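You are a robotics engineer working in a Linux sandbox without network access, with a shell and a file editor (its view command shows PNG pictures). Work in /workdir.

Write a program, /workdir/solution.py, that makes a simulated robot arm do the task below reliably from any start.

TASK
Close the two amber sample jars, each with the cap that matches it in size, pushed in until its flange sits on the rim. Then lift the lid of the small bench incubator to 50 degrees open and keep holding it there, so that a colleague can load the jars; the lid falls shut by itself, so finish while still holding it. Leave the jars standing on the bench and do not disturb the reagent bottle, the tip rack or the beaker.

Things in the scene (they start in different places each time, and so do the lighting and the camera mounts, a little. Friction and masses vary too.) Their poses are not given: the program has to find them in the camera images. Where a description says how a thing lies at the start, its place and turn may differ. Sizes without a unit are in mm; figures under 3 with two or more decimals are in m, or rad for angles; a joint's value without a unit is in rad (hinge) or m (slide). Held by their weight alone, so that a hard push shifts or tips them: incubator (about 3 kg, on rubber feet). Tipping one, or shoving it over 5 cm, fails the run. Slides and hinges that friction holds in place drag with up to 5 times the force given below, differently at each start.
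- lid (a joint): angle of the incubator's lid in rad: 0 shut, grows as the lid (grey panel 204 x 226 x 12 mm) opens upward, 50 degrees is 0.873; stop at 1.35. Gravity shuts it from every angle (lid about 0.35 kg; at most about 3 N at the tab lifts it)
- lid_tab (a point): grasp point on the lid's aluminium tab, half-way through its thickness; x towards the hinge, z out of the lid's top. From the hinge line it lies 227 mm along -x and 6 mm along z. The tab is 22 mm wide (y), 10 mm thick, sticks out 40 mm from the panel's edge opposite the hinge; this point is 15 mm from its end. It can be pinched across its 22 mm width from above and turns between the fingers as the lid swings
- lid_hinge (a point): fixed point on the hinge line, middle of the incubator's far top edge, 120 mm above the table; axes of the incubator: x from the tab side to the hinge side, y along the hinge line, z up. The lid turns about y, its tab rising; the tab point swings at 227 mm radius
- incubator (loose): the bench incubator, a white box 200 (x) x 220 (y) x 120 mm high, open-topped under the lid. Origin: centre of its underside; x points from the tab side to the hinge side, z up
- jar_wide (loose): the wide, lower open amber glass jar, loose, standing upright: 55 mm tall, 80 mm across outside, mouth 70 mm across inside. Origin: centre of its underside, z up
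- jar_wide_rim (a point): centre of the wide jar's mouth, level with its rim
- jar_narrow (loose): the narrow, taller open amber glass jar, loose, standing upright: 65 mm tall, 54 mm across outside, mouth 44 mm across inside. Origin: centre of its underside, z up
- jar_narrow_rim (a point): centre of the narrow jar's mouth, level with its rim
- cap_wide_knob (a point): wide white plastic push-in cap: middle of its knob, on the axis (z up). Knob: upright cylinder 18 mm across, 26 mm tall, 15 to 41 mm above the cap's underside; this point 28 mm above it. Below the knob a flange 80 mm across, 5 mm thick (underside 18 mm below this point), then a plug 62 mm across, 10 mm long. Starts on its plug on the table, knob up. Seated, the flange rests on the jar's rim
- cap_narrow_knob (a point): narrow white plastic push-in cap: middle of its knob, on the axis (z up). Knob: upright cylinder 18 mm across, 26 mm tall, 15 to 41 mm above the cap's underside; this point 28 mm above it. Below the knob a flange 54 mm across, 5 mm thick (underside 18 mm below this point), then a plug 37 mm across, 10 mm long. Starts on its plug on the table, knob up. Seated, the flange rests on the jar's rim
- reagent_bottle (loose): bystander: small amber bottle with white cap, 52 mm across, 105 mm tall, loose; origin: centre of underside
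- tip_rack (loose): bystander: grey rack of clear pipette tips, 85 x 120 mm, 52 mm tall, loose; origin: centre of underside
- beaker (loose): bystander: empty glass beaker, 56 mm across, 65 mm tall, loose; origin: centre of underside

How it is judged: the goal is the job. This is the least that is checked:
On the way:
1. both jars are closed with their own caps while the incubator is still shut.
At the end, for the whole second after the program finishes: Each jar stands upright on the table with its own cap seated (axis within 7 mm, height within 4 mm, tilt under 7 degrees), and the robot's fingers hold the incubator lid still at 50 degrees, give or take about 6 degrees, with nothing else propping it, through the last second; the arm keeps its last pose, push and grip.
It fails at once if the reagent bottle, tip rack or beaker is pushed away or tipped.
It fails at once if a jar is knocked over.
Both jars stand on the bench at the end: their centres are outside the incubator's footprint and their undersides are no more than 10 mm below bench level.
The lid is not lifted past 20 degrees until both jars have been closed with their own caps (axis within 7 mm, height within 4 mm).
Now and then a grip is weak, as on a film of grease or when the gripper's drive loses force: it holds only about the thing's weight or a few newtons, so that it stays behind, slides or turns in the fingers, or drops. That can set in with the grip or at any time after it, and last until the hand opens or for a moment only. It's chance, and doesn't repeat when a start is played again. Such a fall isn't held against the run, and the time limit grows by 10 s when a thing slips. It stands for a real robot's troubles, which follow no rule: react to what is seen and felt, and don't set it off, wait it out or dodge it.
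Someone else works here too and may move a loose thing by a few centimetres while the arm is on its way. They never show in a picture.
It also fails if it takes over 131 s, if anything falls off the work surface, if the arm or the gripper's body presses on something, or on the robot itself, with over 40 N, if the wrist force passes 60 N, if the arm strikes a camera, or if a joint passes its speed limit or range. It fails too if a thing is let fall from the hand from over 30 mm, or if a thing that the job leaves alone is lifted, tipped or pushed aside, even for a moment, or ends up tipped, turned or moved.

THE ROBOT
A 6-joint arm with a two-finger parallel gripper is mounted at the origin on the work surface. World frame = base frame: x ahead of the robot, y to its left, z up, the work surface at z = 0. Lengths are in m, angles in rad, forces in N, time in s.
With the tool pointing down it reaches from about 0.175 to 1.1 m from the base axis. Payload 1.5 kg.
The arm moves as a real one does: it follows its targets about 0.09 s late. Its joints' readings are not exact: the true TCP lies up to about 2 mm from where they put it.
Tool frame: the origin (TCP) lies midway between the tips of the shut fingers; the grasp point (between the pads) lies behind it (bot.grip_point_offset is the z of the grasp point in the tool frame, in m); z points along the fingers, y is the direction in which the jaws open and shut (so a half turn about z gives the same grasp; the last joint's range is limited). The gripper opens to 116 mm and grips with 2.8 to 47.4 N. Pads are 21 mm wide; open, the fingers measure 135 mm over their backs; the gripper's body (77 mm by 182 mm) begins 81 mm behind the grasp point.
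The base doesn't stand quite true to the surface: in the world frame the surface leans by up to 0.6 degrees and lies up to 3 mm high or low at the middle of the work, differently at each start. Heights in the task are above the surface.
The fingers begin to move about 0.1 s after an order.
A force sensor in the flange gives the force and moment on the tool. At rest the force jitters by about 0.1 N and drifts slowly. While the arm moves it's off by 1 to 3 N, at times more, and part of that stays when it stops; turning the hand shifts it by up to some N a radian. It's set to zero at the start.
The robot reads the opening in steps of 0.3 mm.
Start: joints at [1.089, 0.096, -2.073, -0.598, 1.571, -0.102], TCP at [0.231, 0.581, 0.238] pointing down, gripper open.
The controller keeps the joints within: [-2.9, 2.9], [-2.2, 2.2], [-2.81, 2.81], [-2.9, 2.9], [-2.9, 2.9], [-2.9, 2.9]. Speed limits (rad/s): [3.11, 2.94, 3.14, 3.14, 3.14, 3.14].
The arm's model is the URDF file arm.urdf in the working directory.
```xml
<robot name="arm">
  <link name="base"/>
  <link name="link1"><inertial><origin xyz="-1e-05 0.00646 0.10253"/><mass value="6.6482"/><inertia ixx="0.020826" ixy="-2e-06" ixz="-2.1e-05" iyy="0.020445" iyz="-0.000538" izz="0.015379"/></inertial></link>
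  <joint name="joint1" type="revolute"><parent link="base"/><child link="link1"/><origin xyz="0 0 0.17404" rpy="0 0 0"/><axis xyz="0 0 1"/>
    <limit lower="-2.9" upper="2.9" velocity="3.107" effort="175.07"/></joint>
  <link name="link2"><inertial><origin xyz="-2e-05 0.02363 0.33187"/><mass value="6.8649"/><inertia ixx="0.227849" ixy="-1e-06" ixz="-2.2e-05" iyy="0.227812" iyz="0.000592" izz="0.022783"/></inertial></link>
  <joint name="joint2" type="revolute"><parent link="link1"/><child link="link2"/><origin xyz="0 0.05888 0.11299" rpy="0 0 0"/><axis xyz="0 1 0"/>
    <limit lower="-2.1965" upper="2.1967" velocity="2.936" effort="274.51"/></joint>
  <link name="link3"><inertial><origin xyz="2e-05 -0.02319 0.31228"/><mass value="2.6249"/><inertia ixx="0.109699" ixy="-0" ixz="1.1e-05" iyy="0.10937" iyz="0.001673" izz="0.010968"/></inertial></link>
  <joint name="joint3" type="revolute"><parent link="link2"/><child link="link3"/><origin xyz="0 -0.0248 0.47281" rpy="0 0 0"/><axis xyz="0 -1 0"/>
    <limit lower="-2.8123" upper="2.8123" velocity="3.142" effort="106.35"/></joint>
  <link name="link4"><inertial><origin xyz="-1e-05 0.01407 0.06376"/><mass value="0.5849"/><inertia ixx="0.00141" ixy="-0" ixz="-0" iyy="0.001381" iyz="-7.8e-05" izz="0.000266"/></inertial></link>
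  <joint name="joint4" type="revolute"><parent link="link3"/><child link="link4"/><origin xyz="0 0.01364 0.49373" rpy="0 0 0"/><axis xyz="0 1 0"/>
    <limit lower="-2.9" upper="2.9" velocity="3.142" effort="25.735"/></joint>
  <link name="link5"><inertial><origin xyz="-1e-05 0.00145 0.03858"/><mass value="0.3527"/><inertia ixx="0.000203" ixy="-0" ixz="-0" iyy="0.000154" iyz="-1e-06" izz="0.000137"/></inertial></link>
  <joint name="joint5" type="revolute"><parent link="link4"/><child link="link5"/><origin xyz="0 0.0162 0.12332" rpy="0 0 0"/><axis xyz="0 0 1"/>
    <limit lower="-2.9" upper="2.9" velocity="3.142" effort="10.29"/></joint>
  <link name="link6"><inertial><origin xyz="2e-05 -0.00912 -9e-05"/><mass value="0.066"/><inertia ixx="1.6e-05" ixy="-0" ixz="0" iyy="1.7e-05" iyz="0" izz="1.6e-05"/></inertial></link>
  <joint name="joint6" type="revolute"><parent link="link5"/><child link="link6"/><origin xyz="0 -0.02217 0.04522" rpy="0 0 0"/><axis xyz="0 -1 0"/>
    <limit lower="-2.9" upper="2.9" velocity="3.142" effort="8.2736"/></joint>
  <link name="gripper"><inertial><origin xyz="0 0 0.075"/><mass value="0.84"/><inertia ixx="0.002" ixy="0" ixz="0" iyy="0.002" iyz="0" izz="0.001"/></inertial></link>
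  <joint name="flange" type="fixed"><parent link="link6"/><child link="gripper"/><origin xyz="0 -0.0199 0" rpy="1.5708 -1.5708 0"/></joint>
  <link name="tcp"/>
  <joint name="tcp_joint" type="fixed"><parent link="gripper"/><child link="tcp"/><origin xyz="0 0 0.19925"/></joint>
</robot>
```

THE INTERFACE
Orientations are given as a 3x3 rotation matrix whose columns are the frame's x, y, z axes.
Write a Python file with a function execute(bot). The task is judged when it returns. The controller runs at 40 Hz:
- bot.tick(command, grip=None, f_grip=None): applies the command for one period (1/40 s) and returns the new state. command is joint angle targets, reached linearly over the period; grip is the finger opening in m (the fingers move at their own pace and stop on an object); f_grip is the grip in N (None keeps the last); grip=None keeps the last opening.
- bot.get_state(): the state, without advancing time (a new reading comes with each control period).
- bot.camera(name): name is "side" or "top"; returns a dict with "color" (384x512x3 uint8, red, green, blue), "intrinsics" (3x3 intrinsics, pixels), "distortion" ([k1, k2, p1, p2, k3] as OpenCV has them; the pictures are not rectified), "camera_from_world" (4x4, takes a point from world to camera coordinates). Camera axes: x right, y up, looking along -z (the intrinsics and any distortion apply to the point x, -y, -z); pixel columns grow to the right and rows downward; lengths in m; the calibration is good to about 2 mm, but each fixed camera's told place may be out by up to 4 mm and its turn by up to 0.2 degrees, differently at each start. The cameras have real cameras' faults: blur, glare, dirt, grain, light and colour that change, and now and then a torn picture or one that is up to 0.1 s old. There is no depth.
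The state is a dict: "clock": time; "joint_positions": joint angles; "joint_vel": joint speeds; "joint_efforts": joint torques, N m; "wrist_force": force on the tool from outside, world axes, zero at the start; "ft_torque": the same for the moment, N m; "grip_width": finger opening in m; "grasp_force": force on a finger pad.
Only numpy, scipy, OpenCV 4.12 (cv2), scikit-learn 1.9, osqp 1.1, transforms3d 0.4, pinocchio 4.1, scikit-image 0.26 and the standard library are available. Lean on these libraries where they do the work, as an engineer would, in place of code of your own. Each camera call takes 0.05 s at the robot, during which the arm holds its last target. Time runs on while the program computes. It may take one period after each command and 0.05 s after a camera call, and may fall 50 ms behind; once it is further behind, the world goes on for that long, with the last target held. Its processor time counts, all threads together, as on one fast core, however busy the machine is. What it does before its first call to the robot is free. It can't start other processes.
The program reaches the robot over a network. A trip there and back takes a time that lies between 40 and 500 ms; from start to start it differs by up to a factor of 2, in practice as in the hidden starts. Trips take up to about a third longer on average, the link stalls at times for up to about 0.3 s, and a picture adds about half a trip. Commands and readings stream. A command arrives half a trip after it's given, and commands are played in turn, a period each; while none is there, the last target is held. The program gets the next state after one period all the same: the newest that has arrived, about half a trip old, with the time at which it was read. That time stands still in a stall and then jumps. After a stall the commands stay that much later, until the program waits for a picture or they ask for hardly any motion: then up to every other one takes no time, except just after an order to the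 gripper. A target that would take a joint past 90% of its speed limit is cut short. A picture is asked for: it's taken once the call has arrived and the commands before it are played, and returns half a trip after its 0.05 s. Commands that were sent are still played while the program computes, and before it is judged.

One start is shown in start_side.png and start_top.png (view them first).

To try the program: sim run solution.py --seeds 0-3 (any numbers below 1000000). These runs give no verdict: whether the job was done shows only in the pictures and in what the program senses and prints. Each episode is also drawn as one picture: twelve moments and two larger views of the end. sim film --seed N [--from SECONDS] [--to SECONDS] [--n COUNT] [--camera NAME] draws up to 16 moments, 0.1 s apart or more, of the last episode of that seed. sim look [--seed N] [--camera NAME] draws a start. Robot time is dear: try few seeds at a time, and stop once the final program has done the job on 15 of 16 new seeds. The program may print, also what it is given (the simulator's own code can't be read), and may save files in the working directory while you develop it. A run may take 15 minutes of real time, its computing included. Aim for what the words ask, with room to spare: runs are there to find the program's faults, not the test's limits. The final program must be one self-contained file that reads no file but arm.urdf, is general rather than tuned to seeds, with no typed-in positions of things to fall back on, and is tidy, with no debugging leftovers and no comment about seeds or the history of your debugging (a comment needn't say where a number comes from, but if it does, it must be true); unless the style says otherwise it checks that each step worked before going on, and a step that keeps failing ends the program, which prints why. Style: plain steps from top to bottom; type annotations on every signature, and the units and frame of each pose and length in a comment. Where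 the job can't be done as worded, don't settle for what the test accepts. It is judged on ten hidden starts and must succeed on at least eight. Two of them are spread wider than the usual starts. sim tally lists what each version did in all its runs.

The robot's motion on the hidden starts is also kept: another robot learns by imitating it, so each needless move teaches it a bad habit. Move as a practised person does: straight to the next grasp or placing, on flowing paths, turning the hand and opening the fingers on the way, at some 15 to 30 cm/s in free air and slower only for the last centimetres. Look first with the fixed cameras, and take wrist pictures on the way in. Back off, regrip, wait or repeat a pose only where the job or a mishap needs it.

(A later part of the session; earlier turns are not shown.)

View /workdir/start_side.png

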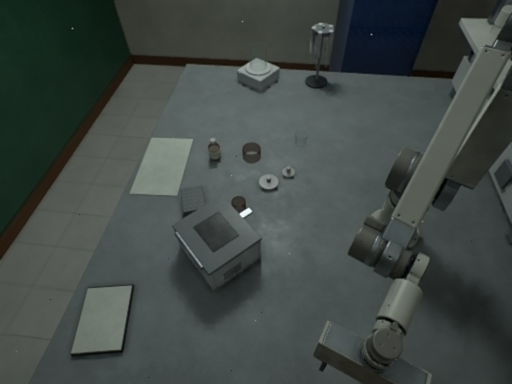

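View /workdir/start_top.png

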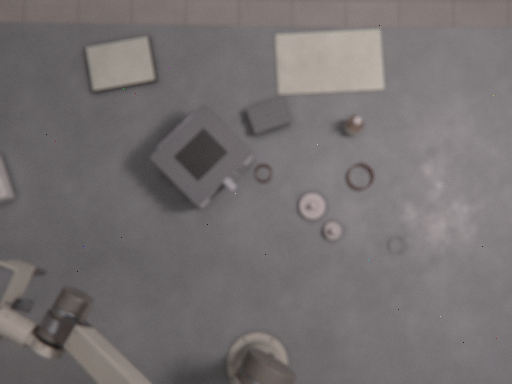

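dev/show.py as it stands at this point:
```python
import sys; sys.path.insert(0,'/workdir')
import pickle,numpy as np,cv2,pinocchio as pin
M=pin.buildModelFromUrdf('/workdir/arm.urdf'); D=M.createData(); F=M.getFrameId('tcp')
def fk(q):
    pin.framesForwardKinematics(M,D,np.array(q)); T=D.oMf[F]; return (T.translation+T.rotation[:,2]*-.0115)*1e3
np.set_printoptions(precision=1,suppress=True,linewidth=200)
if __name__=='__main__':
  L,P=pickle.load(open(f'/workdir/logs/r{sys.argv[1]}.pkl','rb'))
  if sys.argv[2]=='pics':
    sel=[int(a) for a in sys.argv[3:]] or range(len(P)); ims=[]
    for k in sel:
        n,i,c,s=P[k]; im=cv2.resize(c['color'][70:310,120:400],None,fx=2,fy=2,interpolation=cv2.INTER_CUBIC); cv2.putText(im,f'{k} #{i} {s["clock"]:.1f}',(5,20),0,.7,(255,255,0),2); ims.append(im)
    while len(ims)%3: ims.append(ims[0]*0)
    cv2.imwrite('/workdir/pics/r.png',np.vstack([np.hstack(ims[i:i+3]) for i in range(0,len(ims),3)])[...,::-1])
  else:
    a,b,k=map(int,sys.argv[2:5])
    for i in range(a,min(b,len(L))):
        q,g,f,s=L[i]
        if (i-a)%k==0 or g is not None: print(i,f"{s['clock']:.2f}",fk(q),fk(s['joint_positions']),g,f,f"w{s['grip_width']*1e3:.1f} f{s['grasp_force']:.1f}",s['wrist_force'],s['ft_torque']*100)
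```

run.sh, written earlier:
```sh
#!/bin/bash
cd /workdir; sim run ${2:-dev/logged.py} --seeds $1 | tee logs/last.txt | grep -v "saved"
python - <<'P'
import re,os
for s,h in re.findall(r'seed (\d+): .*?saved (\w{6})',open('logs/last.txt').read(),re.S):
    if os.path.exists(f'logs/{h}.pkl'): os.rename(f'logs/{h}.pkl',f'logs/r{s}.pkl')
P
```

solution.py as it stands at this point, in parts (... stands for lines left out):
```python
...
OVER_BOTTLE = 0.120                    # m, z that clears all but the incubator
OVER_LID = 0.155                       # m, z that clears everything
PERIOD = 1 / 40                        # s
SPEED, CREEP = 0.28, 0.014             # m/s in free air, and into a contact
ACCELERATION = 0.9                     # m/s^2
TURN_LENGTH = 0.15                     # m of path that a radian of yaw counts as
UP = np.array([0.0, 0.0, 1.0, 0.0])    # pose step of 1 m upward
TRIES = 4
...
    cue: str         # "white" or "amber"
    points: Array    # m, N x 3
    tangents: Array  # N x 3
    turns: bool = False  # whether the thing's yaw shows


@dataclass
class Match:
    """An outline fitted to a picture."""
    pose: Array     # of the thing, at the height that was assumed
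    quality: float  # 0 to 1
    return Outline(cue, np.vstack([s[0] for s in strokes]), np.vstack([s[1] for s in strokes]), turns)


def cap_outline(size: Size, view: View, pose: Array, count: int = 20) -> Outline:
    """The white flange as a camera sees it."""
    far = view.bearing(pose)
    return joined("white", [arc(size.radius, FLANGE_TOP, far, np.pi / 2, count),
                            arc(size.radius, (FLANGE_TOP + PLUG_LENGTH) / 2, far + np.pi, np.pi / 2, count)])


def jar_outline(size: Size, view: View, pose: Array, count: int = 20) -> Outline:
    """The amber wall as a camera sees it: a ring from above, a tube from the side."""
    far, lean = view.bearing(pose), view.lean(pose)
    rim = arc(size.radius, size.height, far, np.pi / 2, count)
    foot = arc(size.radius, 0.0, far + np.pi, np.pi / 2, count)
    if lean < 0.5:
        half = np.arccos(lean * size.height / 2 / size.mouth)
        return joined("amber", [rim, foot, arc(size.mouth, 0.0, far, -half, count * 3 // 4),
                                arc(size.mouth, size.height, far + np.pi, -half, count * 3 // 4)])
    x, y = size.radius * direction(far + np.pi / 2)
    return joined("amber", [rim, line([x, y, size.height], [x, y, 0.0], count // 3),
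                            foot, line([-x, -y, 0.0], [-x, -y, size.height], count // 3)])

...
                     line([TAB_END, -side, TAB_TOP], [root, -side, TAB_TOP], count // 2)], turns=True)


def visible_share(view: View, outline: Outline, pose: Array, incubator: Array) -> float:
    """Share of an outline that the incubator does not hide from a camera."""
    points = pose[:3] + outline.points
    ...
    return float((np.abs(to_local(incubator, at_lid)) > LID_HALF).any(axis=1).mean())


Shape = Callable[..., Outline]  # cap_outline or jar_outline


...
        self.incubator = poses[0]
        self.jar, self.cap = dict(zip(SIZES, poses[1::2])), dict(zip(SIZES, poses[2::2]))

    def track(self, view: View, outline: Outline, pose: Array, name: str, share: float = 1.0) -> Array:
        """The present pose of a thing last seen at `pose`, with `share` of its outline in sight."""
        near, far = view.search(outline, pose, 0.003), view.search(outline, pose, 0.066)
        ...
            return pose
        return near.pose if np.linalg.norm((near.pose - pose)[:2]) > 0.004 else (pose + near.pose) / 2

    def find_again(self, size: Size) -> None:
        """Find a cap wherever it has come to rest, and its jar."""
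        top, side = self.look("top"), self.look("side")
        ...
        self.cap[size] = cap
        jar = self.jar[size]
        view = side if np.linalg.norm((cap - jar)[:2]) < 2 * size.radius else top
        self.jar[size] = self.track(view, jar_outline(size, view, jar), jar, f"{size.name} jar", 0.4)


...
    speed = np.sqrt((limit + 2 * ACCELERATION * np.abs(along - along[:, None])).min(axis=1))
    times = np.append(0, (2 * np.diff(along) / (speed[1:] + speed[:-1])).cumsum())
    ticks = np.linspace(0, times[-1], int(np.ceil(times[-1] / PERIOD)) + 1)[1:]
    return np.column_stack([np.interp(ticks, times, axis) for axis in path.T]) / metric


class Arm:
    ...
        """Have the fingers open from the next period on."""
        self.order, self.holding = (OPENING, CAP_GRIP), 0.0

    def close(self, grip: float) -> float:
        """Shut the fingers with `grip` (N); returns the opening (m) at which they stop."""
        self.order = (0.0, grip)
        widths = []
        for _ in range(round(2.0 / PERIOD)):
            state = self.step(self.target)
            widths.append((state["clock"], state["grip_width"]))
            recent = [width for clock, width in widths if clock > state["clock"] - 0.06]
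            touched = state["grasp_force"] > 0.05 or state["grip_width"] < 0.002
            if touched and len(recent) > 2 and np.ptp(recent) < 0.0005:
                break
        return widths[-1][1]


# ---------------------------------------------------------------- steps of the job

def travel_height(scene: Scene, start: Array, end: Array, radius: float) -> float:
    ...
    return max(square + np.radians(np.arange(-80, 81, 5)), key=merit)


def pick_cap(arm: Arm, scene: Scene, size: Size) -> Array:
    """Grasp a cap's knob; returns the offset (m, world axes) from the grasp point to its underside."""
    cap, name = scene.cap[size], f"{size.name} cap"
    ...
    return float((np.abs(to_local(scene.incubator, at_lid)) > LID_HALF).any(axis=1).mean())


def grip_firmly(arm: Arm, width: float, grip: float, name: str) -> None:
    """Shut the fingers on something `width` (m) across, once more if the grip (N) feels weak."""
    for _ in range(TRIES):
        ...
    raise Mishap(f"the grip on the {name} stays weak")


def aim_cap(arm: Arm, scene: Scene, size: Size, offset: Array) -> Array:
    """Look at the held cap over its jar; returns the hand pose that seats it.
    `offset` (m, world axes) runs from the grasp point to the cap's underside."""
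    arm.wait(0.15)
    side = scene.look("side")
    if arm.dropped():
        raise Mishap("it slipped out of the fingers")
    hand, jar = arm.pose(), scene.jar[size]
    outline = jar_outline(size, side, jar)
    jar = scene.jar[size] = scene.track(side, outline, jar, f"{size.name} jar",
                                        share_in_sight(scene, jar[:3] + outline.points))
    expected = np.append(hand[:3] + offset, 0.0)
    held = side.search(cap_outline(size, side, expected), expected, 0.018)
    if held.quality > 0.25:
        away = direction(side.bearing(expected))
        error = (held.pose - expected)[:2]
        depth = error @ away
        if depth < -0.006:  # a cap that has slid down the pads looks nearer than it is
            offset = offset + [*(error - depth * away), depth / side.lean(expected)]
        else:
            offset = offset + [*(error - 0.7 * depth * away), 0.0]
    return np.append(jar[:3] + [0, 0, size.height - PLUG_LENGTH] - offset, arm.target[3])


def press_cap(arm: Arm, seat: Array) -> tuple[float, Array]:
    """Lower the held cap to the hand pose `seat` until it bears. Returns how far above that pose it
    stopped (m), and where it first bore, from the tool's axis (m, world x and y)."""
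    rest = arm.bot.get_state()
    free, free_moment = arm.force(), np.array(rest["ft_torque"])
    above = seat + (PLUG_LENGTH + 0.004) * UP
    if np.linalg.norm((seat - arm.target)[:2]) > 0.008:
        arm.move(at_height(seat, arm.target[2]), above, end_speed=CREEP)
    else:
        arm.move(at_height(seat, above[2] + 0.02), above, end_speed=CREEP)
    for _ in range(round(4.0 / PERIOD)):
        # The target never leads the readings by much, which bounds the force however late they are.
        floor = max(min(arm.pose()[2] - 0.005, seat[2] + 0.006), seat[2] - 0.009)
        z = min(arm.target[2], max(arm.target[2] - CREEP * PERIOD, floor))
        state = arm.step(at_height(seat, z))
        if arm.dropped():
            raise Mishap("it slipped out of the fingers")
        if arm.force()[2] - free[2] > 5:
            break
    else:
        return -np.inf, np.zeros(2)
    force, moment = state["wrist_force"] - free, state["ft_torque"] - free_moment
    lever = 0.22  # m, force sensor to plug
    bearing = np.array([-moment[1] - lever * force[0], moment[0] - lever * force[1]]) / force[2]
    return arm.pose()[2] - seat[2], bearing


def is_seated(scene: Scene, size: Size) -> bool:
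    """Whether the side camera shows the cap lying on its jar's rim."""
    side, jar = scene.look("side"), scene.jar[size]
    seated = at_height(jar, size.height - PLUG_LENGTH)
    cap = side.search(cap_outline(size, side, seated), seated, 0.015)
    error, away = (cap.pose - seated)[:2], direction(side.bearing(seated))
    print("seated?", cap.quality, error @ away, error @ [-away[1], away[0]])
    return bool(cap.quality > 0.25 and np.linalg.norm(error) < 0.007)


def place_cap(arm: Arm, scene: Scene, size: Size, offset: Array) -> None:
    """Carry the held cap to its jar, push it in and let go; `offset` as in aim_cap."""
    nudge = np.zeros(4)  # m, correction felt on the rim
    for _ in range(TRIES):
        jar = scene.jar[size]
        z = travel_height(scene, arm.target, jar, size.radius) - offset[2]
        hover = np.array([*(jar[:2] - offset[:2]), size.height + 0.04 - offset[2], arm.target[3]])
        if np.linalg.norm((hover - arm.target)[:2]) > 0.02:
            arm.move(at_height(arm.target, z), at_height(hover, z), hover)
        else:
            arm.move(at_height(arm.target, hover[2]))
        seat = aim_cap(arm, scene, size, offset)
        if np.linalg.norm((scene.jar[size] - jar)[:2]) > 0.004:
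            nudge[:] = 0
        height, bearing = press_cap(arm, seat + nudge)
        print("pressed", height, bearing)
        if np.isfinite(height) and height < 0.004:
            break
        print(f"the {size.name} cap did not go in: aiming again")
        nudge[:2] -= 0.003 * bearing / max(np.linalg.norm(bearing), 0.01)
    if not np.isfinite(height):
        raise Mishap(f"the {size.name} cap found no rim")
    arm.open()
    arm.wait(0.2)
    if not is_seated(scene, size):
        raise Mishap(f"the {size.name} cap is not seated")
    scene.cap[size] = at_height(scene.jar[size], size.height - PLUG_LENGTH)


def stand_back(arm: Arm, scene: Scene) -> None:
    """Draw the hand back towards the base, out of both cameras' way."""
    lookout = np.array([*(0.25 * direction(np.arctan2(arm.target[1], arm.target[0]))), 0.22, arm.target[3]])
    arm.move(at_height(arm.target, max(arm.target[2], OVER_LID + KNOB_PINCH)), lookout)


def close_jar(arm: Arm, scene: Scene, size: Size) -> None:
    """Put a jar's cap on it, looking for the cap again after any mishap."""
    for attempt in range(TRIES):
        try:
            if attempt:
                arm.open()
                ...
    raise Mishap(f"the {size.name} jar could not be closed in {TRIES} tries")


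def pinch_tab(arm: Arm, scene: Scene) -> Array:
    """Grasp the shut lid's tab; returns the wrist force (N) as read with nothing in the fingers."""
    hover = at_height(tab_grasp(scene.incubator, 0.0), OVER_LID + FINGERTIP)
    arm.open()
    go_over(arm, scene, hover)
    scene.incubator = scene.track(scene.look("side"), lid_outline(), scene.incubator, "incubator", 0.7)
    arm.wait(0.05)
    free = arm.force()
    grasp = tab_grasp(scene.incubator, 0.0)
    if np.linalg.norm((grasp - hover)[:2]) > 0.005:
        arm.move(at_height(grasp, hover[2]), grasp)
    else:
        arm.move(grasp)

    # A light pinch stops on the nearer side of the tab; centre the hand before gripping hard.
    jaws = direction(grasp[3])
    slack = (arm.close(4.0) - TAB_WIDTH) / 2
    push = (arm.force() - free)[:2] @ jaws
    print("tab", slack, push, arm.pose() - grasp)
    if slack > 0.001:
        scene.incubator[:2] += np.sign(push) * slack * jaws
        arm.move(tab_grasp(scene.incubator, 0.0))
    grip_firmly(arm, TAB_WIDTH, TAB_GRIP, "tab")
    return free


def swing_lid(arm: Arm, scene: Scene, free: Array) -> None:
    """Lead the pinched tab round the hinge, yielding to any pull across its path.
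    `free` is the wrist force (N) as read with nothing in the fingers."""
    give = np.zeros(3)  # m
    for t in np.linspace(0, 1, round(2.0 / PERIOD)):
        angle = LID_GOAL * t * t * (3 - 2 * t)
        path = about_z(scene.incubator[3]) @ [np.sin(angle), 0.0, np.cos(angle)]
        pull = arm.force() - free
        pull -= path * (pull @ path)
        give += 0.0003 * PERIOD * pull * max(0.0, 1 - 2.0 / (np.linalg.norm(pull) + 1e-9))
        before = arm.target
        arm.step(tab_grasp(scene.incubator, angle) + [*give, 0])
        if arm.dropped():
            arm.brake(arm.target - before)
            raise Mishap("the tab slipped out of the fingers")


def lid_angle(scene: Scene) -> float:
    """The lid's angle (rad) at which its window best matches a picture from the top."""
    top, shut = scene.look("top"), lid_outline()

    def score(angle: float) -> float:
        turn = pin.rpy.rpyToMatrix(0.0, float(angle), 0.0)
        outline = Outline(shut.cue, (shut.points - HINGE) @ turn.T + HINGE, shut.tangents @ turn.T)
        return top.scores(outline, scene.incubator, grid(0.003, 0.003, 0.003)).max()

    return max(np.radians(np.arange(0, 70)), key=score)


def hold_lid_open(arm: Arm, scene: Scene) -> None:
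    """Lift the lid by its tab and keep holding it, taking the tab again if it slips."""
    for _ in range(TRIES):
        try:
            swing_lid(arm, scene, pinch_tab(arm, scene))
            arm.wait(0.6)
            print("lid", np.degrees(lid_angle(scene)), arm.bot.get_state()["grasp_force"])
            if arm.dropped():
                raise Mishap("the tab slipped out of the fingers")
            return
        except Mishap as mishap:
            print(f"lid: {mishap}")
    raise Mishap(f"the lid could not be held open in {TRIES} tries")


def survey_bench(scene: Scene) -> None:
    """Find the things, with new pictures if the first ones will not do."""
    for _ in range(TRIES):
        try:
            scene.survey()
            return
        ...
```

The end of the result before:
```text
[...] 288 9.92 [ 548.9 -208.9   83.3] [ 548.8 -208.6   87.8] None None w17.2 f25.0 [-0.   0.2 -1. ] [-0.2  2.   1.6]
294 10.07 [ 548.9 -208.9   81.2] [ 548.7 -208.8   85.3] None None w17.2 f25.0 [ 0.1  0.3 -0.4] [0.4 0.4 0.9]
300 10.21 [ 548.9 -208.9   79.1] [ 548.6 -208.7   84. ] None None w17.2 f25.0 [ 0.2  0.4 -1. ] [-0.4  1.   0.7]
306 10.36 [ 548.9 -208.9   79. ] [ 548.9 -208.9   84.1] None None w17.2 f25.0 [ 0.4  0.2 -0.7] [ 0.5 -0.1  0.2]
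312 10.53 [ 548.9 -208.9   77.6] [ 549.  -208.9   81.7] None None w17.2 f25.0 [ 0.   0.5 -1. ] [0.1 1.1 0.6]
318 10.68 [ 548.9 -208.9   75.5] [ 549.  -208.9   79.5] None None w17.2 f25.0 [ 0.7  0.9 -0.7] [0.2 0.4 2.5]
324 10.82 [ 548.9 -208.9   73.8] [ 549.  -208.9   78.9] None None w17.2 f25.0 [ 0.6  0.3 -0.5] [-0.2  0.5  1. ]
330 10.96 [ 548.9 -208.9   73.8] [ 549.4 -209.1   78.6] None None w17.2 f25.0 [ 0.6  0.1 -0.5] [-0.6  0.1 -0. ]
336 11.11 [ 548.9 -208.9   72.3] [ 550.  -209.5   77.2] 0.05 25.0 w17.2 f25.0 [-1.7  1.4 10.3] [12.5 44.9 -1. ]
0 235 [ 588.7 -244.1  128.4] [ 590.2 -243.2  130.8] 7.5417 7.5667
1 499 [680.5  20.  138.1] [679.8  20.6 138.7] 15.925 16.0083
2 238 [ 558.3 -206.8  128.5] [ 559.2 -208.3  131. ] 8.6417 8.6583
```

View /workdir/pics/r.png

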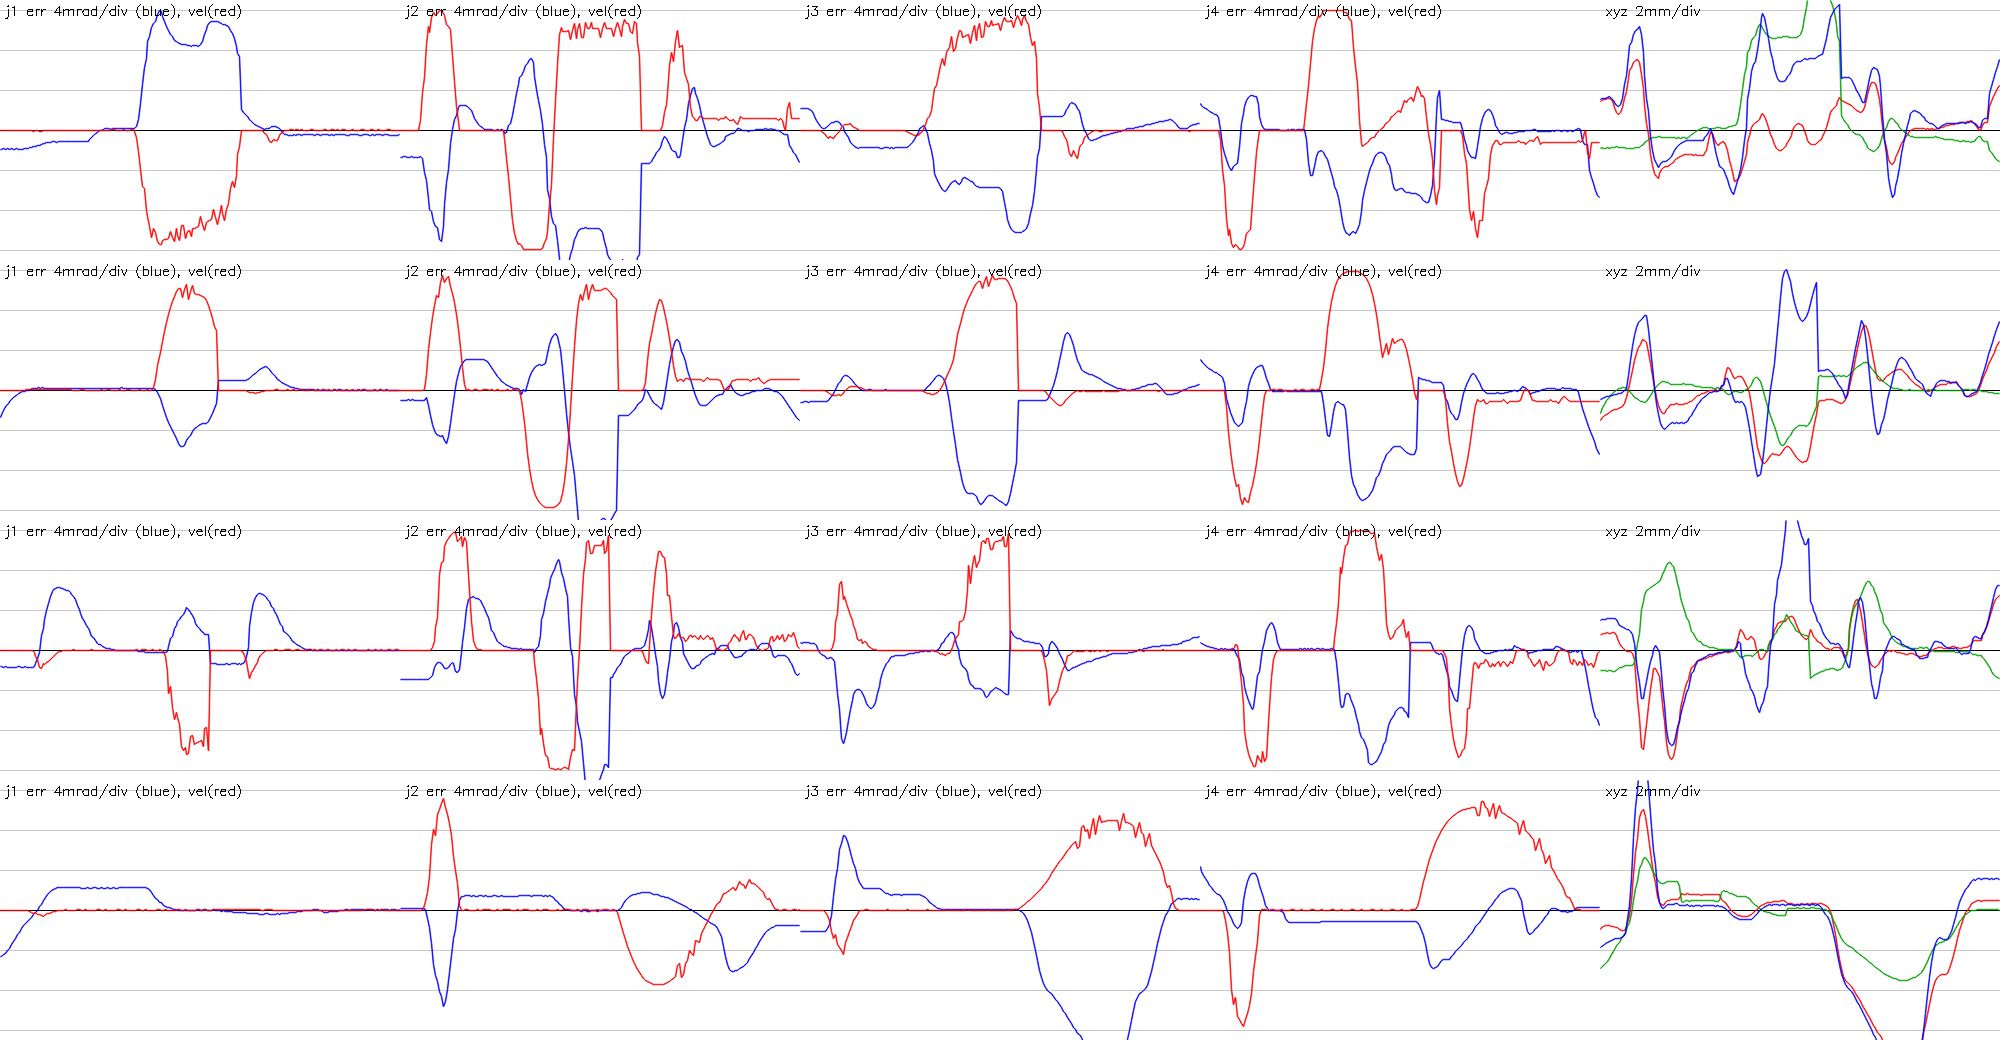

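```bash
cd /workdir; python dev/show.py 2 96 122 3; python - <<'E'
import re
s=open('solution.py').read()
def rep(a,b,n=1):
    global s
    assert s.count(a)>=1,a
    s=s.replace(a,b)
def block(start,end,new):
    global s
    i=s.index(start); j=s.index(end,i); s=s[:i]+new+s[j:]

rep('SPEED, CREEP = 0.28, 0.014 ','SPEED, CREEP = 0.28, 0.012 ')
rep('''    turns: bool = False  # whether the thing's yaw shows
''','''    turns: bool = False  # whether the thing's yaw shows

    def only(self, keep: Array) -> Outline:
        """The samples that a mask keeps."""
        return Outline(self.cue, self.points[keep], self.tangents[keep], self.turns)
''')
block('def cap_outline','def jar_outline','''def cap_outline(size: Size, view: View, pose: Array, count: int = 20) -> Outline:
    """The white flange as a camera sees it."""
    far = view.bearing(pose)
    return joined("white", [arc(size.radius, FLANGE_TOP, far, np.pi / 2, count),
                            arc(size.radius, (FLANGE_TOP + PLUG_LENGTH) / 2, far + np.pi, np.pi / 2, count)])


def held_cap_outline(size: Size, view: View, pose: Array) -> Outline:
    """What the side camera sees of the flange past the fingers, with a dark jar below it."""
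    far = view.bearing(pose)
    half = np.arccos(0.022 / size.radius) / 2  # the fingers hide 22 mm to each side of the axis
    count = round(13 * half)
    return joined("white", [arc(size.radius, FLANGE_TOP, far + np.pi / 2 - half, half, count),
                            arc(size.radius, PLUG_LENGTH, far + np.pi, np.pi / 2, 20),
                            arc(size.radius, FLANGE_TOP, far - np.pi / 2 + half, half, count)])


''')
block('def visible_share','Shape = Callable','''def sight_lines(eye: Array, points: Array, z: float) -> Array:
    """Where [x, y] the lines of sight from `eye` to world points cross the height z (all in m)."""
    rise = (z - points[:, 2]) / (eye[2] - points[:, 2])
    return points[:, :2] + rise[:, None] * (eye[:2] - points[:, :2])


def clear_of_lid(eye: Array, points: Array, incubator: Array) -> Array:
    """Mask of the world points (m) that the incubator does not hide from `eye` (m)."""
    return (np.abs(to_local(incubator, sight_lines(eye, points, LID_TOP))) > LID_HALF + 0.004).any(axis=1)


''')
block('    def track(self','    def find_again','''    def correct(self, error: Array) -> None:
        """Take out an error [x, y] (m) that all positions share against the arm's own readings."""
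        for pose in (self.incubator, *self.jar.values(), *self.cap.values(), *self.shift.values()):
            pose[:2] -= error

    def track(self, view: View, outline: Outline, pose: Array, name: str,
              hidden: Callable[[Array], Array] | None = None) -> Array:
        """The present pose of a thing last seen at `pose`. `hidden` marks the world points (m) that
        something other than the incubator covers."""
        def fit(start: Array) -> tuple[Match, float]:
            points = start[:3] + outline.points
            keep = np.ones(len(points), bool) if outline.turns else clear_of_lid(view.eye, points, self.incubator)
            if hidden is not None:
                keep &= ~hidden(points)
            if keep.mean() < 0.25:
                return Match(start, 0.0), 0.0
            return view.search(outline.only(keep), start, 0.003), float(keep.mean())

        near, near_share = fit(pose)
        far, far_share = fit(view.search(outline, pose, 0.066).pose)
        print("track", name, near.quality, near_share, (near.pose - pose) * 1e3, far.quality, far_share, (far.pose - pose) * 1e3)
        if far.quality > max(near.quality + 0.15, 0.5) and far.quality * far_share > 0.3:
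            return far.pose
        if near_share == 0:
            return pose
        if near.quality < 0.3:
            raise Mishap(f"the {name} is not where it was")
        return near.pose if np.linalg.norm((near.pose - pose)[:2]) > 0.003 else (pose + near.pose) / 2

''')
rep('''f"{size.name} jar", 0.4)''','''f"{size.name} jar")''')
rep('''    return np.column_stack([np.interp(ticks, times, axis) for axis in path.T]) / metric
''','''    poses = np.column_stack([np.interp(ticks, times, axis) for axis in path.T])

    # A running mean eases the speed changes in and out.
    onward = (path[-1] - path[-2]) / along[1] * end_speed * PERIOD
    padded = np.vstack([np.tile(path[0], (EASE - 1, 1)), poses,
                        path[-1] + np.outer(np.arange(1, EASE), onward)])
    return np.lib.stride_tricks.sliding_window_view(padded, EASE, axis=0).mean(axis=2) / metric
''')
rep('''TURN_LENGTH =''','''EASE = 8                               # periods over which a change of speed is spread
TURN_LENGTH =''')
block('    def close(self','# ---------------------------------------------------------------- steps','''    def close(self, grip: float) -> float:
        """Shut the fingers with `grip` (N); returns the opening (m) at which they stop."""
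        self.order = (0.0, grip)
        widths = []
        for _ in range(round(1.6 / PERIOD)):
            state = self.step(self.target)
            if state["grasp_force"] > 0.8 * grip or state["grip_width"] < 0.002:
                widths.append(state["grip_width"])
            if len(widths) > 2 and np.ptp(widths[-3:]) < 0.0005:
                break
        return state["grip_width"]


''')
block('def pick_cap','def grip_firmly','''def descend(arm: Arm, grasp: Array) -> None:
    """Go down to the hand pose `grasp`, first across if the thing has been moved."""
    if np.linalg.norm((grasp - arm.target)[:2]) > 0.008:
        arm.move(at_height(grasp, arm.target[2]), grasp)
    else:
        arm.move(grasp)


def pick_cap(arm: Arm, scene: Scene, size: Size) -> Array:
    """Grasp a cap's knob; returns the offset (m, world axes) from the grasp point to its underside."""
    cap, name = scene.cap[size], f"{size.name} cap"
    hover = np.array([*cap[:2], max(OVER_GLASS, cap[2] + 0.06) + FINGERTIP, cap_yaw(scene, cap)])
    flange = cap[:3] + arc(size.radius, FLANGE_TOP, 0.0, np.pi, 24)[0]
    camera = "side"
    if clear_of_lid(scene.side_eye, flange, scene.incubator).mean() < 0.4:
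        # Hidden behind the incubator: stop short on its side, where the top camera sees past the hand.
        camera = "top"
        hover = at_height(hover + [*(0.11 * direction(hover[3] + np.pi / 2)), 0, 0], OVER_LID + FINGERTIP)
    arm.open()
    go_over(arm, scene, hover)

    view = scene.look(camera)
    cap = scene.cap[size] = scene.track(view, cap_outline(size, view, cap), cap, name)
    grasp = np.array([*cap[:2], cap[2] + KNOB_PINCH, cap_yaw(scene, cap)])
    descend(arm, grasp)
    grip_firmly(arm, KNOB_WIDTH, CAP_GRIP, name)

    hand, jaws = arm.pose(), direction(grasp[3])
    offset = (cap - hand)[:3]
    offset[:2] -= jaws * (offset[:2] @ jaws)  # the pads centre the knob between them
    return offset


''')
block('def aim_cap','def stand_back','''def aim_cap(arm: Arm, scene: Scene, size: Size, offset: Array) -> Array:
    """Look at the held cap over its jar; returns the hand pose that seats it.
    `offset` (m, world axes) runs from the grasp point to the cap's underside."""
    arm.wait(0.2)
    side = scene.look("side")
    if arm.dropped():
        raise Mishap("it slipped out of the fingers")
    expected, jar = np.append(arm.pose()[:3] + offset, 0.0), scene.jar[size]
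    held = side.search(held_cap_outline(size, side, expected), expected, 0.018)
    if held.quality < 0.3:
        held.pose = expected

    def behind_cap(points: Array) -> Array:
        at_flange = sight_lines(side.eye, points, held.pose[2] + PLUG_LENGTH)
        return np.linalg.norm(at_flange - held.pose[:2], axis=1) < size.radius + 0.012

    scene.jar[size] = scene.track(side, jar_outline(size, side, jar), jar, f"{size.name} jar", behind_cap)

    # Along the jaws the cap is exactly where the hand is, so any error there is the cameras'.
    error, jaws = (held.pose - expected)[:2], direction(arm.target[3])
    away = direction(side.bearing(expected))
    trust = np.eye(2) - 0.85 * np.outer(away, away)  # the camera judges depth poorly
    camera_error = jaws * (jaws @ trust @ error) / (jaws @ trust @ jaws)
    scene.correct(camera_error)
    rest = error - camera_error
    print("held", held.quality, camera_error @ jaws, rest @ away, (arm.pose() - arm.target) * 1e3)
    if rest @ away < -0.006:  # a cap that has slid down the pads looks nearer than it is
        offset = offset + [0.0, 0.0, rest @ away / side.lean(expected)]
    else:
        offset = offset + [*(0.3 * rest), 0.0]
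    return np.append(scene.jar[size][:3] + [0, 0, size.height - PLUG_LENGTH] - offset, arm.target[3])


def press_cap(arm: Arm, seat: Array) -> float | None:
    """Lower the held cap to the hand pose `seat` until it bears; returns how far above that pose it
    stopped (m), or None if it met nothing."""
    free = arm.force()
    arm.move(at_height(seat, arm.target[2] - 0.003), seat + (PLUG_LENGTH + 0.006) * UP, end_speed=CREEP)
    for _ in range(round(4.0 / PERIOD)):
        # The target never leads the readings by much, which bounds the force however late they are.
        floor = max(min(arm.pose()[2] - 0.006, seat[2] + 0.007), seat[2] - 0.009)
        speed = CREEP if arm.target[2] > seat[2] - 0.001 else CREEP / 2
        arm.step(at_height(seat, min(arm.target[2], max(arm.target[2] - speed * PERIOD, floor))))
        if arm.dropped():
            raise Mishap("it slipped out of the fingers")
        if arm.force()[2] - free[2] > 4:
            return float(arm.pose()[2] - seat[2])
    return None


def bearing_side(arm: Arm, free: dict[str, Any]) -> Array:
    """Horizontal unit vector towards the side on which the plug stands on the rim; `free` is a state
    read with the cap hanging free."""
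    arm.wait(0.3)
    state = arm.bot.get_state()
    force, moment = state["wrist_force"] - free["wrist_force"], state["ft_torque"] - free["ft_torque"]
    lever = 0.225  # m, from the force sensor down to the plug
    side = np.array([-moment[1] - lever * force[0], moment[0] - lever * force[1]])
    print("bearing", side / force[2], force)
    return side / (np.linalg.norm(side) + 1e-9)


def is_seated(scene: Scene, size: Size) -> bool:
    """Whether the side camera shows the cap, between the fingers, lying on its jar's rim."""
    side, seated = scene.look("side"), at_height(scene.jar[size], size.height - PLUG_LENGTH)
    cap = side.search(held_cap_outline(size, side, seated), seated, 0.015)
    print("seated?", cap.quality, (cap.pose - seated) * 1e3)
    return bool(cap.quality > 0.25 and np.linalg.norm((cap.pose - seated)[:2]) < 0.006)


def place_cap(arm: Arm, scene: Scene, size: Size, offset: Array) -> None:
    """Carry the held cap to its jar, push it in and let go; `offset` as in aim_cap."""
    nudge = np.zeros(4)  # pose step (m) away from where the plug was felt on the rim
    for _ in range(3):
        jar = scene.jar[size]
        z = travel_height(scene, arm.target, jar, size.radius) - offset[2]
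        hover = np.array([*(jar[:2] - offset[:2]), size.height + 0.035 - offset[2], arm.target[3]])
        if np.linalg.norm((hover - arm.target)[:2]) > 0.02:
            arm.move(at_height(arm.target, z), at_height(hover, z), hover)
        else:
            arm.move(at_height(arm.target, hover[2]))
        seat = aim_cap(arm, scene, size, offset)
        free = arm.bot.get_state()
        height = press_cap(arm, seat + nudge)
        print("pressed", height, (arm.pose() - seat) * 1e3)
        if height is not None and height < 0.0035:
            break
        print(f"the {size.name} cap did not go in")
        if height is not None:
            nudge[:2] = nudge[:2] / 2 - 0.0015 * bearing_side(arm, free)
    if height is None:
        raise Mishap("it found no rim")
    arm.open()
    arm.wait(0.2)
    if height >= 0.0035 or not is_seated(scene, size):
        raise Mishap("it is not seated")
    scene.cap[size] = at_height(scene.jar[size], size.height - PLUG_LENGTH)


''')
block('def pinch_tab','def survey_bench','''def pinch_tab(arm: Arm, scene: Scene) -> Array:
    """Grasp the shut lid's tab; returns the wrist force (N) as read with nothing in the fingers."""
    arm.open()
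    go_over(arm, scene, at_height(tab_grasp(scene.incubator, 0.0), OVER_LID + FINGERTIP))
    scene.incubator = scene.track(scene.look("side"), lid_outline(), scene.incubator, "incubator")
    free = np.array(arm.bot.get_state()["wrist_force"])
    descend(arm, tab_grasp(scene.incubator, 0.0))

    # A light pinch stops on the nearer side of the tab; centre the hand before gripping hard.
    slack = (arm.close(4.0) - TAB_WIDTH) / 2
    jaws = direction(arm.target[3])
    push = (arm.force() - free)[:2] @ jaws
    across = (arm.pose() - arm.target)[:2] @ jaws + np.sign(push) * max(slack, 0.0)
    print("tab", slack, push, across)
    scene.incubator[:2] += across * jaws
    if abs(across) > 0.001:
        arm.move(tab_grasp(scene.incubator, 0.0))
    grip_firmly(arm, TAB_WIDTH, TAB_GRIP, "tab")
    return free


def swing_lid(arm: Arm, scene: Scene, start: float, end: float, free: Array) -> None:
    """Lead the pinched tab round the hinge between two lid angles, yielding to any pull across its
    path. `free` is the wrist force (N) as read with nothing in the fingers."""
    give = arm.target - tab_grasp(scene.incubator, start)  # pose step, m
    for time in np.arange(0, 3.0, PERIOD):
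        angle = start + (end - start) * (1 - np.cos(np.pi * min(time / 2.4, 1.0))) / 2
        path = about_z(scene.incubator[3]) @ [np.sin(angle), 0.0, np.cos(angle)]
        pull = arm.force() - free
        pull -= path * (pull @ path)
        give[:3] += 0.0002 * PERIOD * pull * max(0.0, 1 - 2.5 / (np.linalg.norm(pull) + 1e-9))
        before = arm.target
        arm.step(tab_grasp(scene.incubator, angle) + give)
        if arm.dropped():
            arm.brake(arm.target - before)
            raise Mishap("the tab slipped out of the fingers")


def lid_angle(scene: Scene) -> float | None:
    """The lid's angle (rad) as the side camera sees its window, or None if that is not clear."""
    side, shut = scene.look("side"), lid_outline()

    def score(angle: float) -> float:
        turn = pin.rpy.rpyToMatrix(0.0, float(angle), 0.0)
        outline = Outline(shut.cue, (shut.points - HINGE) @ turn.T + HINGE, shut.tangents @ turn.T)
        return side.scores(outline, scene.incubator, grid(0.002, 0.002, 0.002)).max()

    angle = max(np.radians(np.arange(0, 65, 0.5)), key=score)
    print("lid", np.degrees(angle), score(angle))
    return float(angle) if score(angle) > SEEN else None


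def hold_lid_open(arm: Arm, scene: Scene) -> None:
    """Lift the lid by its tab and keep holding it, taking the tab again if it slips."""
    for _ in range(TRIES):
        try:
            free = pinch_tab(arm, scene)
            swing_lid(arm, scene, 0.0, LID_GOAL, free)
            angle = lid_angle(scene)
            if arm.dropped():
                raise Mishap("the tab slipped out of the fingers")
            firm = arm.bot.get_state()["grasp_force"] > 0.4 * TAB_GRIP
            if firm and (angle is None or abs(angle - LID_GOAL) < np.radians(4)):
                return
            swing_lid(arm, scene, LID_GOAL, 0.03, free)
            raise Mishap("the tab was not held firmly in place")
        except Mishap as mishap:
            print(f"lid: {mishap}")
            arm.open()
            arm.wait(0.25)
    raise Mishap(f"the lid could not be held open in {TRIES} tries")


''')
open('solution.py','w').write(s)
E
sed -i 's/precision=4/precision=3/' dev/logged.py; dev/run.sh 1-4
```

```text
96 3.84 [436.6  -7.9 173.1] [394.9 116.  193.3] None None w49.9 f0.0 [-0.4  0.8  1.2] [-1.3  1.   2.3]
99 3.91 [443.3 -27.1 169.2] [400.9  98.6 191. ] None None w49.9 f0.0 [0.  1.6 1.2] [-1.4  0.1  1.6]
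102 3.98 [449.  -43.3 160. ] [406.6  79.  187.3] None None w49.9 f0.0 [1.1 1.5 0. ] [-0.2  0.9  1.6]
105 4.06 [452.6 -53.7 145.8] [411.   59.6 182.5] None None w49.9 f0.0 [ 1.2  0.6 -1.2] [-1.6  3.4  1.6]
108 4.13 [454.4 -58.8 126.5] [415.9  40.3 178.2] None None w49.9 f0.0 [-0.7  0.2 -0.3] [0.1 3.3 1. ]
111 4.21 [454.6 -59.4 109. ] [422.3  21.1 175.4] None None w49.9 f0.0 [-0.3  1.4  0.2] [-0.2  1.1  0. ]
114 4.28 [454.6 -59.4  96.5] [429.4   1.8 173.2] None None w49.9 f0.0 [1.  1.5 0.3] [-0.7  0.5  1.9]
117 4.37 [454.6 -59.4  89. ] [437.6 -19.6 170.3] None None w49.9 f0.0 [-0.9  0.6  0.5] [-1.7  0.8  1.4]
120 4.42 [454.6 -59.4  86.5] [442.6 -31.8 167.2] None None w49.9 f0.0 [-1.  -0.4  0.7] [-5.6 -1.5  0.6]
seed 1: ran (33.03 s, 0.59 s of it while the program computed)
  peaks (forces smoothed over 0.04 s; joint_speed as a share of its limit): {'wrist_N': 23.44, 'joint_speed': 0.45}
  printed:
    [5.5 #154] track wide cap 0.8821 1.0 [-0.126  0.552  0.     0.   ] 0.8822 1.0 [-0.126  0.484  0.     0.   ]
    [8.9 #273] track wide jar 0.8081 0.6923 [ 0.495 -2.211  0.     0.   ] 0.8223 0.6731 [ 0.452 -2.024  0.     0.   ]
    [8.9 #273] held 0.7757 -0.0014 0.0008 [-0.582  0.758  0.474  0.7  ]
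    [10.7 #345] pressed 0.0042 [ 0.517 -0.019  4.183  0.389]
    [10.7 #345] the wide cap did not go in
    [11.0 #357] bearing [-0.014 -0.006] [-3.4    2.029 22.821]
    [12.2 #390] track wide jar 0.8148 0.6538 [ 1.155 -1.821  0.     0.   ] 0.8196 0.6538 [ 1.079 -1.824  0.     0.   ]
    [12.2 #390] held 0.7942 0.0004 -0.0076 [-0.03   0.272  1.002 -0.034]
    [14.8 #493] pressed -0.0027 [ 1.858  0.367 -2.675 -0.002]
    [15.4 #501] seated? 0.7501 [2.665 0.92  0.    0.   ]
    [17.3 #561] track narrow cap 0.8479 1.0 [-0.066  0.098  0.     0.   ] 0.8557 1.0 [0.01  0.064 0.    0.   ]
    [20.9 #686] track narrow jar 0.7953 0.6731 [ 0.529 -1.625  0.     0.   ] 0.8032 0.6538 [ 0.471 -1.471  0.     0.   ]
    [20.9 #686] held 0.607 -0.0013 -0.0017 [-0.175  0.289  1.053  0.418]
    [23.2 #778] pressed -0.0016 [ 0.233 -0.079 -1.647 -0.069]
    [23.8 #786] seated? 0.6803 [2.265 0.245 0.    0.   ]
    [26.2 #866] track incubator 0.7375 1.0 [ 0.126  0.701  0.    -2.357] 0.7394 1.0 [ 0.115  0.728  0.    -2.161]
    [27.4 #914] tab 0.0042 7.7929 0.0052
    [31.6 #1062] lid 50.5 0.5605554
    [31.6 #1062] done: both jars are closed and the lid is held open
seed 2: ran (32.41 s, 0.72 s of it while the program computed)
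  peaks (forces smoothed over 0.04 s; joint_speed as a share of its limit): {'wrist_N': 29.11, 'joint_speed': 0.43}; upsets: ['cap_wide was moved 19 mm at 4.5 s']
  printed:
    [5.5 #128] track wide cap 0.9345 1.0 [16.83  -9.063  0.     0.   ] 0.9344 1.0 [16.852 -9.037  0.     0.   ]
    [9.5 #262] track wide jar 0.8623 0.6923 [ 0.562 -2.677  0.     0.   ] 0.8769 0.6731 [ 0.527 -2.415  0.     0.   ]
    [9.5 #262] held 0.828 0.0092 0.0016 [ 1.348 -1.391  1.951 -1.095]
    [12.1 #366] pressed -0.0013 [ 1.075 -0.586 -1.335  0.008]
    [13.0 #374] seated? 0.7979 [1.994 0.358 0.    0.   ]
    [15.1 #432] track narrow cap 0.8198 1.0 [0.653 1.32  0.    0.   ] 0.8186 1.0 [0.662 1.238 0.    0.   ]
    [19.8 #591] track narrow jar 0.8795 0.6731 [ 0.756 -2.063  0.     0.   ] 0.9075 0.6346 [ 0.778 -2.04   0.     0.   ]
    [19.8 #591] held 0.7666 -0.0021 0.0023 [-0.17   0.491  0.178  0.809]
    [22.0 #679] pressed 0.0021 [ 0.385 -0.098  2.134 -0.412]
    [22.8 #687] seated? 0.6642 [ 4.357 -3.742  0.     0.   ]
    [25.4 #764] track incubator 0.8428 1.0 [ 0.006 -0.843  0.    -0.048] 0.8439 1.0 [-0.015 -0.843  0.    -0.404]
    [26.8 #820] tab -0.0001 5.1062 0.0007
    [30.9 #959] lid 49.5 0.696619
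    [30.9 #959] done: both jars are closed and the lid is held open
seed 3: ran (28.44 s, 0.5 s of it while the program computed)
  peaks (forces smoothed over 0.04 s; joint_speed as a share of its limit): {'wrist_N': 15.58, 'joint_speed': 0.4}; upsets: ['cap_wide was moved 25 mm at 3.6 s']
  printed:
    [4.8 #135] track narrow cap 0.7269 1.0 [0.143 0.279 0.    0.   ] 0.7275 1.0 [0.105 0.303 0.    0.   ]
    [8.3 #260] track narrow jar 0.8168 0.7692 [ 0.358 -1.331  0.     0.   ] 0.8195 0.7692 [ 0.328 -1.275  0.     0.   ]
    [8.3 #260] held 0.4654 0.0018 -0.0007 [0.079 0.687 1.075 0.925]
    [10.4 #344] pressed 0.0002 [ 0.408 -0.351  0.229 -0.239]
    [10.9 #352] seated? 0.5147 [ 4.296 -1.036  0.     0.   ]
    [12.6 #402] track wide cap 0.8281 1.0 [-12.922  21.826   0.      0.   ] 0.8285 1.0 [-12.929  21.919   0.      0.   ]
    [16.1 #527] track wide jar 0.8191 0.7115 [ 0.446 -2.167  0.     0.   ] 0.8227 0.7115 [ 0.435 -2.249  0.     0.   ]
    [16.1 #527] held 0.6848 0.0006 0.0004 [ 1.457 -0.369  2.166  0.54 ]
    [18.2 #612] pressed -0.0003 [ 0.196 -0.302 -0.276 -0.201]
    [18.9 #620] seated? 0.6468 [ 0.858 -1.395  0.     0.   ]
    [22.0 #732] track incubator 0.8386 1.0 [ 0.066  0.471  0.    -3.734] 0.839 1.0 [ 0.064  0.474  0.    -3.818]
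    [23.3 #782] tab -0.0001 4.1405 0.0006
    [27.0 #914] lid 49.5 0.69624424
    [27.0 #914] done: both jars are closed and the lid is held open
seed 4: ran (29.58 s, 0.43 s of it while the program computed)
  peaks (forces smoothed over 0.04 s; joint_speed as a share of its limit): {'wrist_N': 15.42, 'joint_speed': 0.4}
  printed:
    [4.7 #120] track wide cap 0.823 1.0 [-0.33  -0.705  0.     0.   ] 0.8233 1.0 [-0.296 -0.678  0.     0.   ]
    [9.1 #280] track wide jar 0.7848 0.6923 [ 0.5   -1.409  0.     0.   ] 0.7847 0.6923 [ 0.507 -1.412  0.     0.   ]
    [9.1 #280] held 0.4481 0.0001 -0.003 [0.192 0.252 1.09  0.468]
    [11.3 #365] pressed -0.0 [ 0.134 -0.291 -0.01  -0.192]
    [11.9 #373] seated? 0.4787 [ 0.326 -1.418  0.     0.   ]
    [13.5 #422] track narrow cap 0.5451 1.0 [ 1.407 -1.12   0.     0.   ] 0.5434 1.0 [ 1.314 -0.934  0.     0.   ]
    [17.3 #555] track narrow jar 0.7862 0.75 [-0.086 -2.002  0.     0.   ] 0.7896 0.7308 [ 0.016 -2.316  0.     0.   ]
    [17.3 #555] held 0.4432 -0.0022 0.0035 [ 0.71  -0.948  0.909 -1.019]
    [19.6 #648] pressed -0.0017 [ 0.271 -0.082 -1.719 -0.002]
    [20.2 #656] seated? 0.2649 [-2.793  1.8    0.     0.   ]
    [23.1 #752] track incubator 0.6486 1.0 [-0.947 -0.032  0.     7.353] 0.6474 1.0 [-0.965 -0.056  0.     7.735]
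    [24.4 #803] tab -0.0001 1.6632 -0.0002
    [28.2 #936] lid 51.5 0.50728637
    [28.2 #936] done: both jars are closed and the lid is held open
seed 1 drawn, picture: /workdir/pics/film_31_1.png
seed 2 drawn, picture: /workdir/pics/film_31_2.png
seed 3 drawn, picture: /workdir/pics/film_31_3.png
seed 4 drawn, picture: /workdir/pics/film_31_4.png
4 run
```

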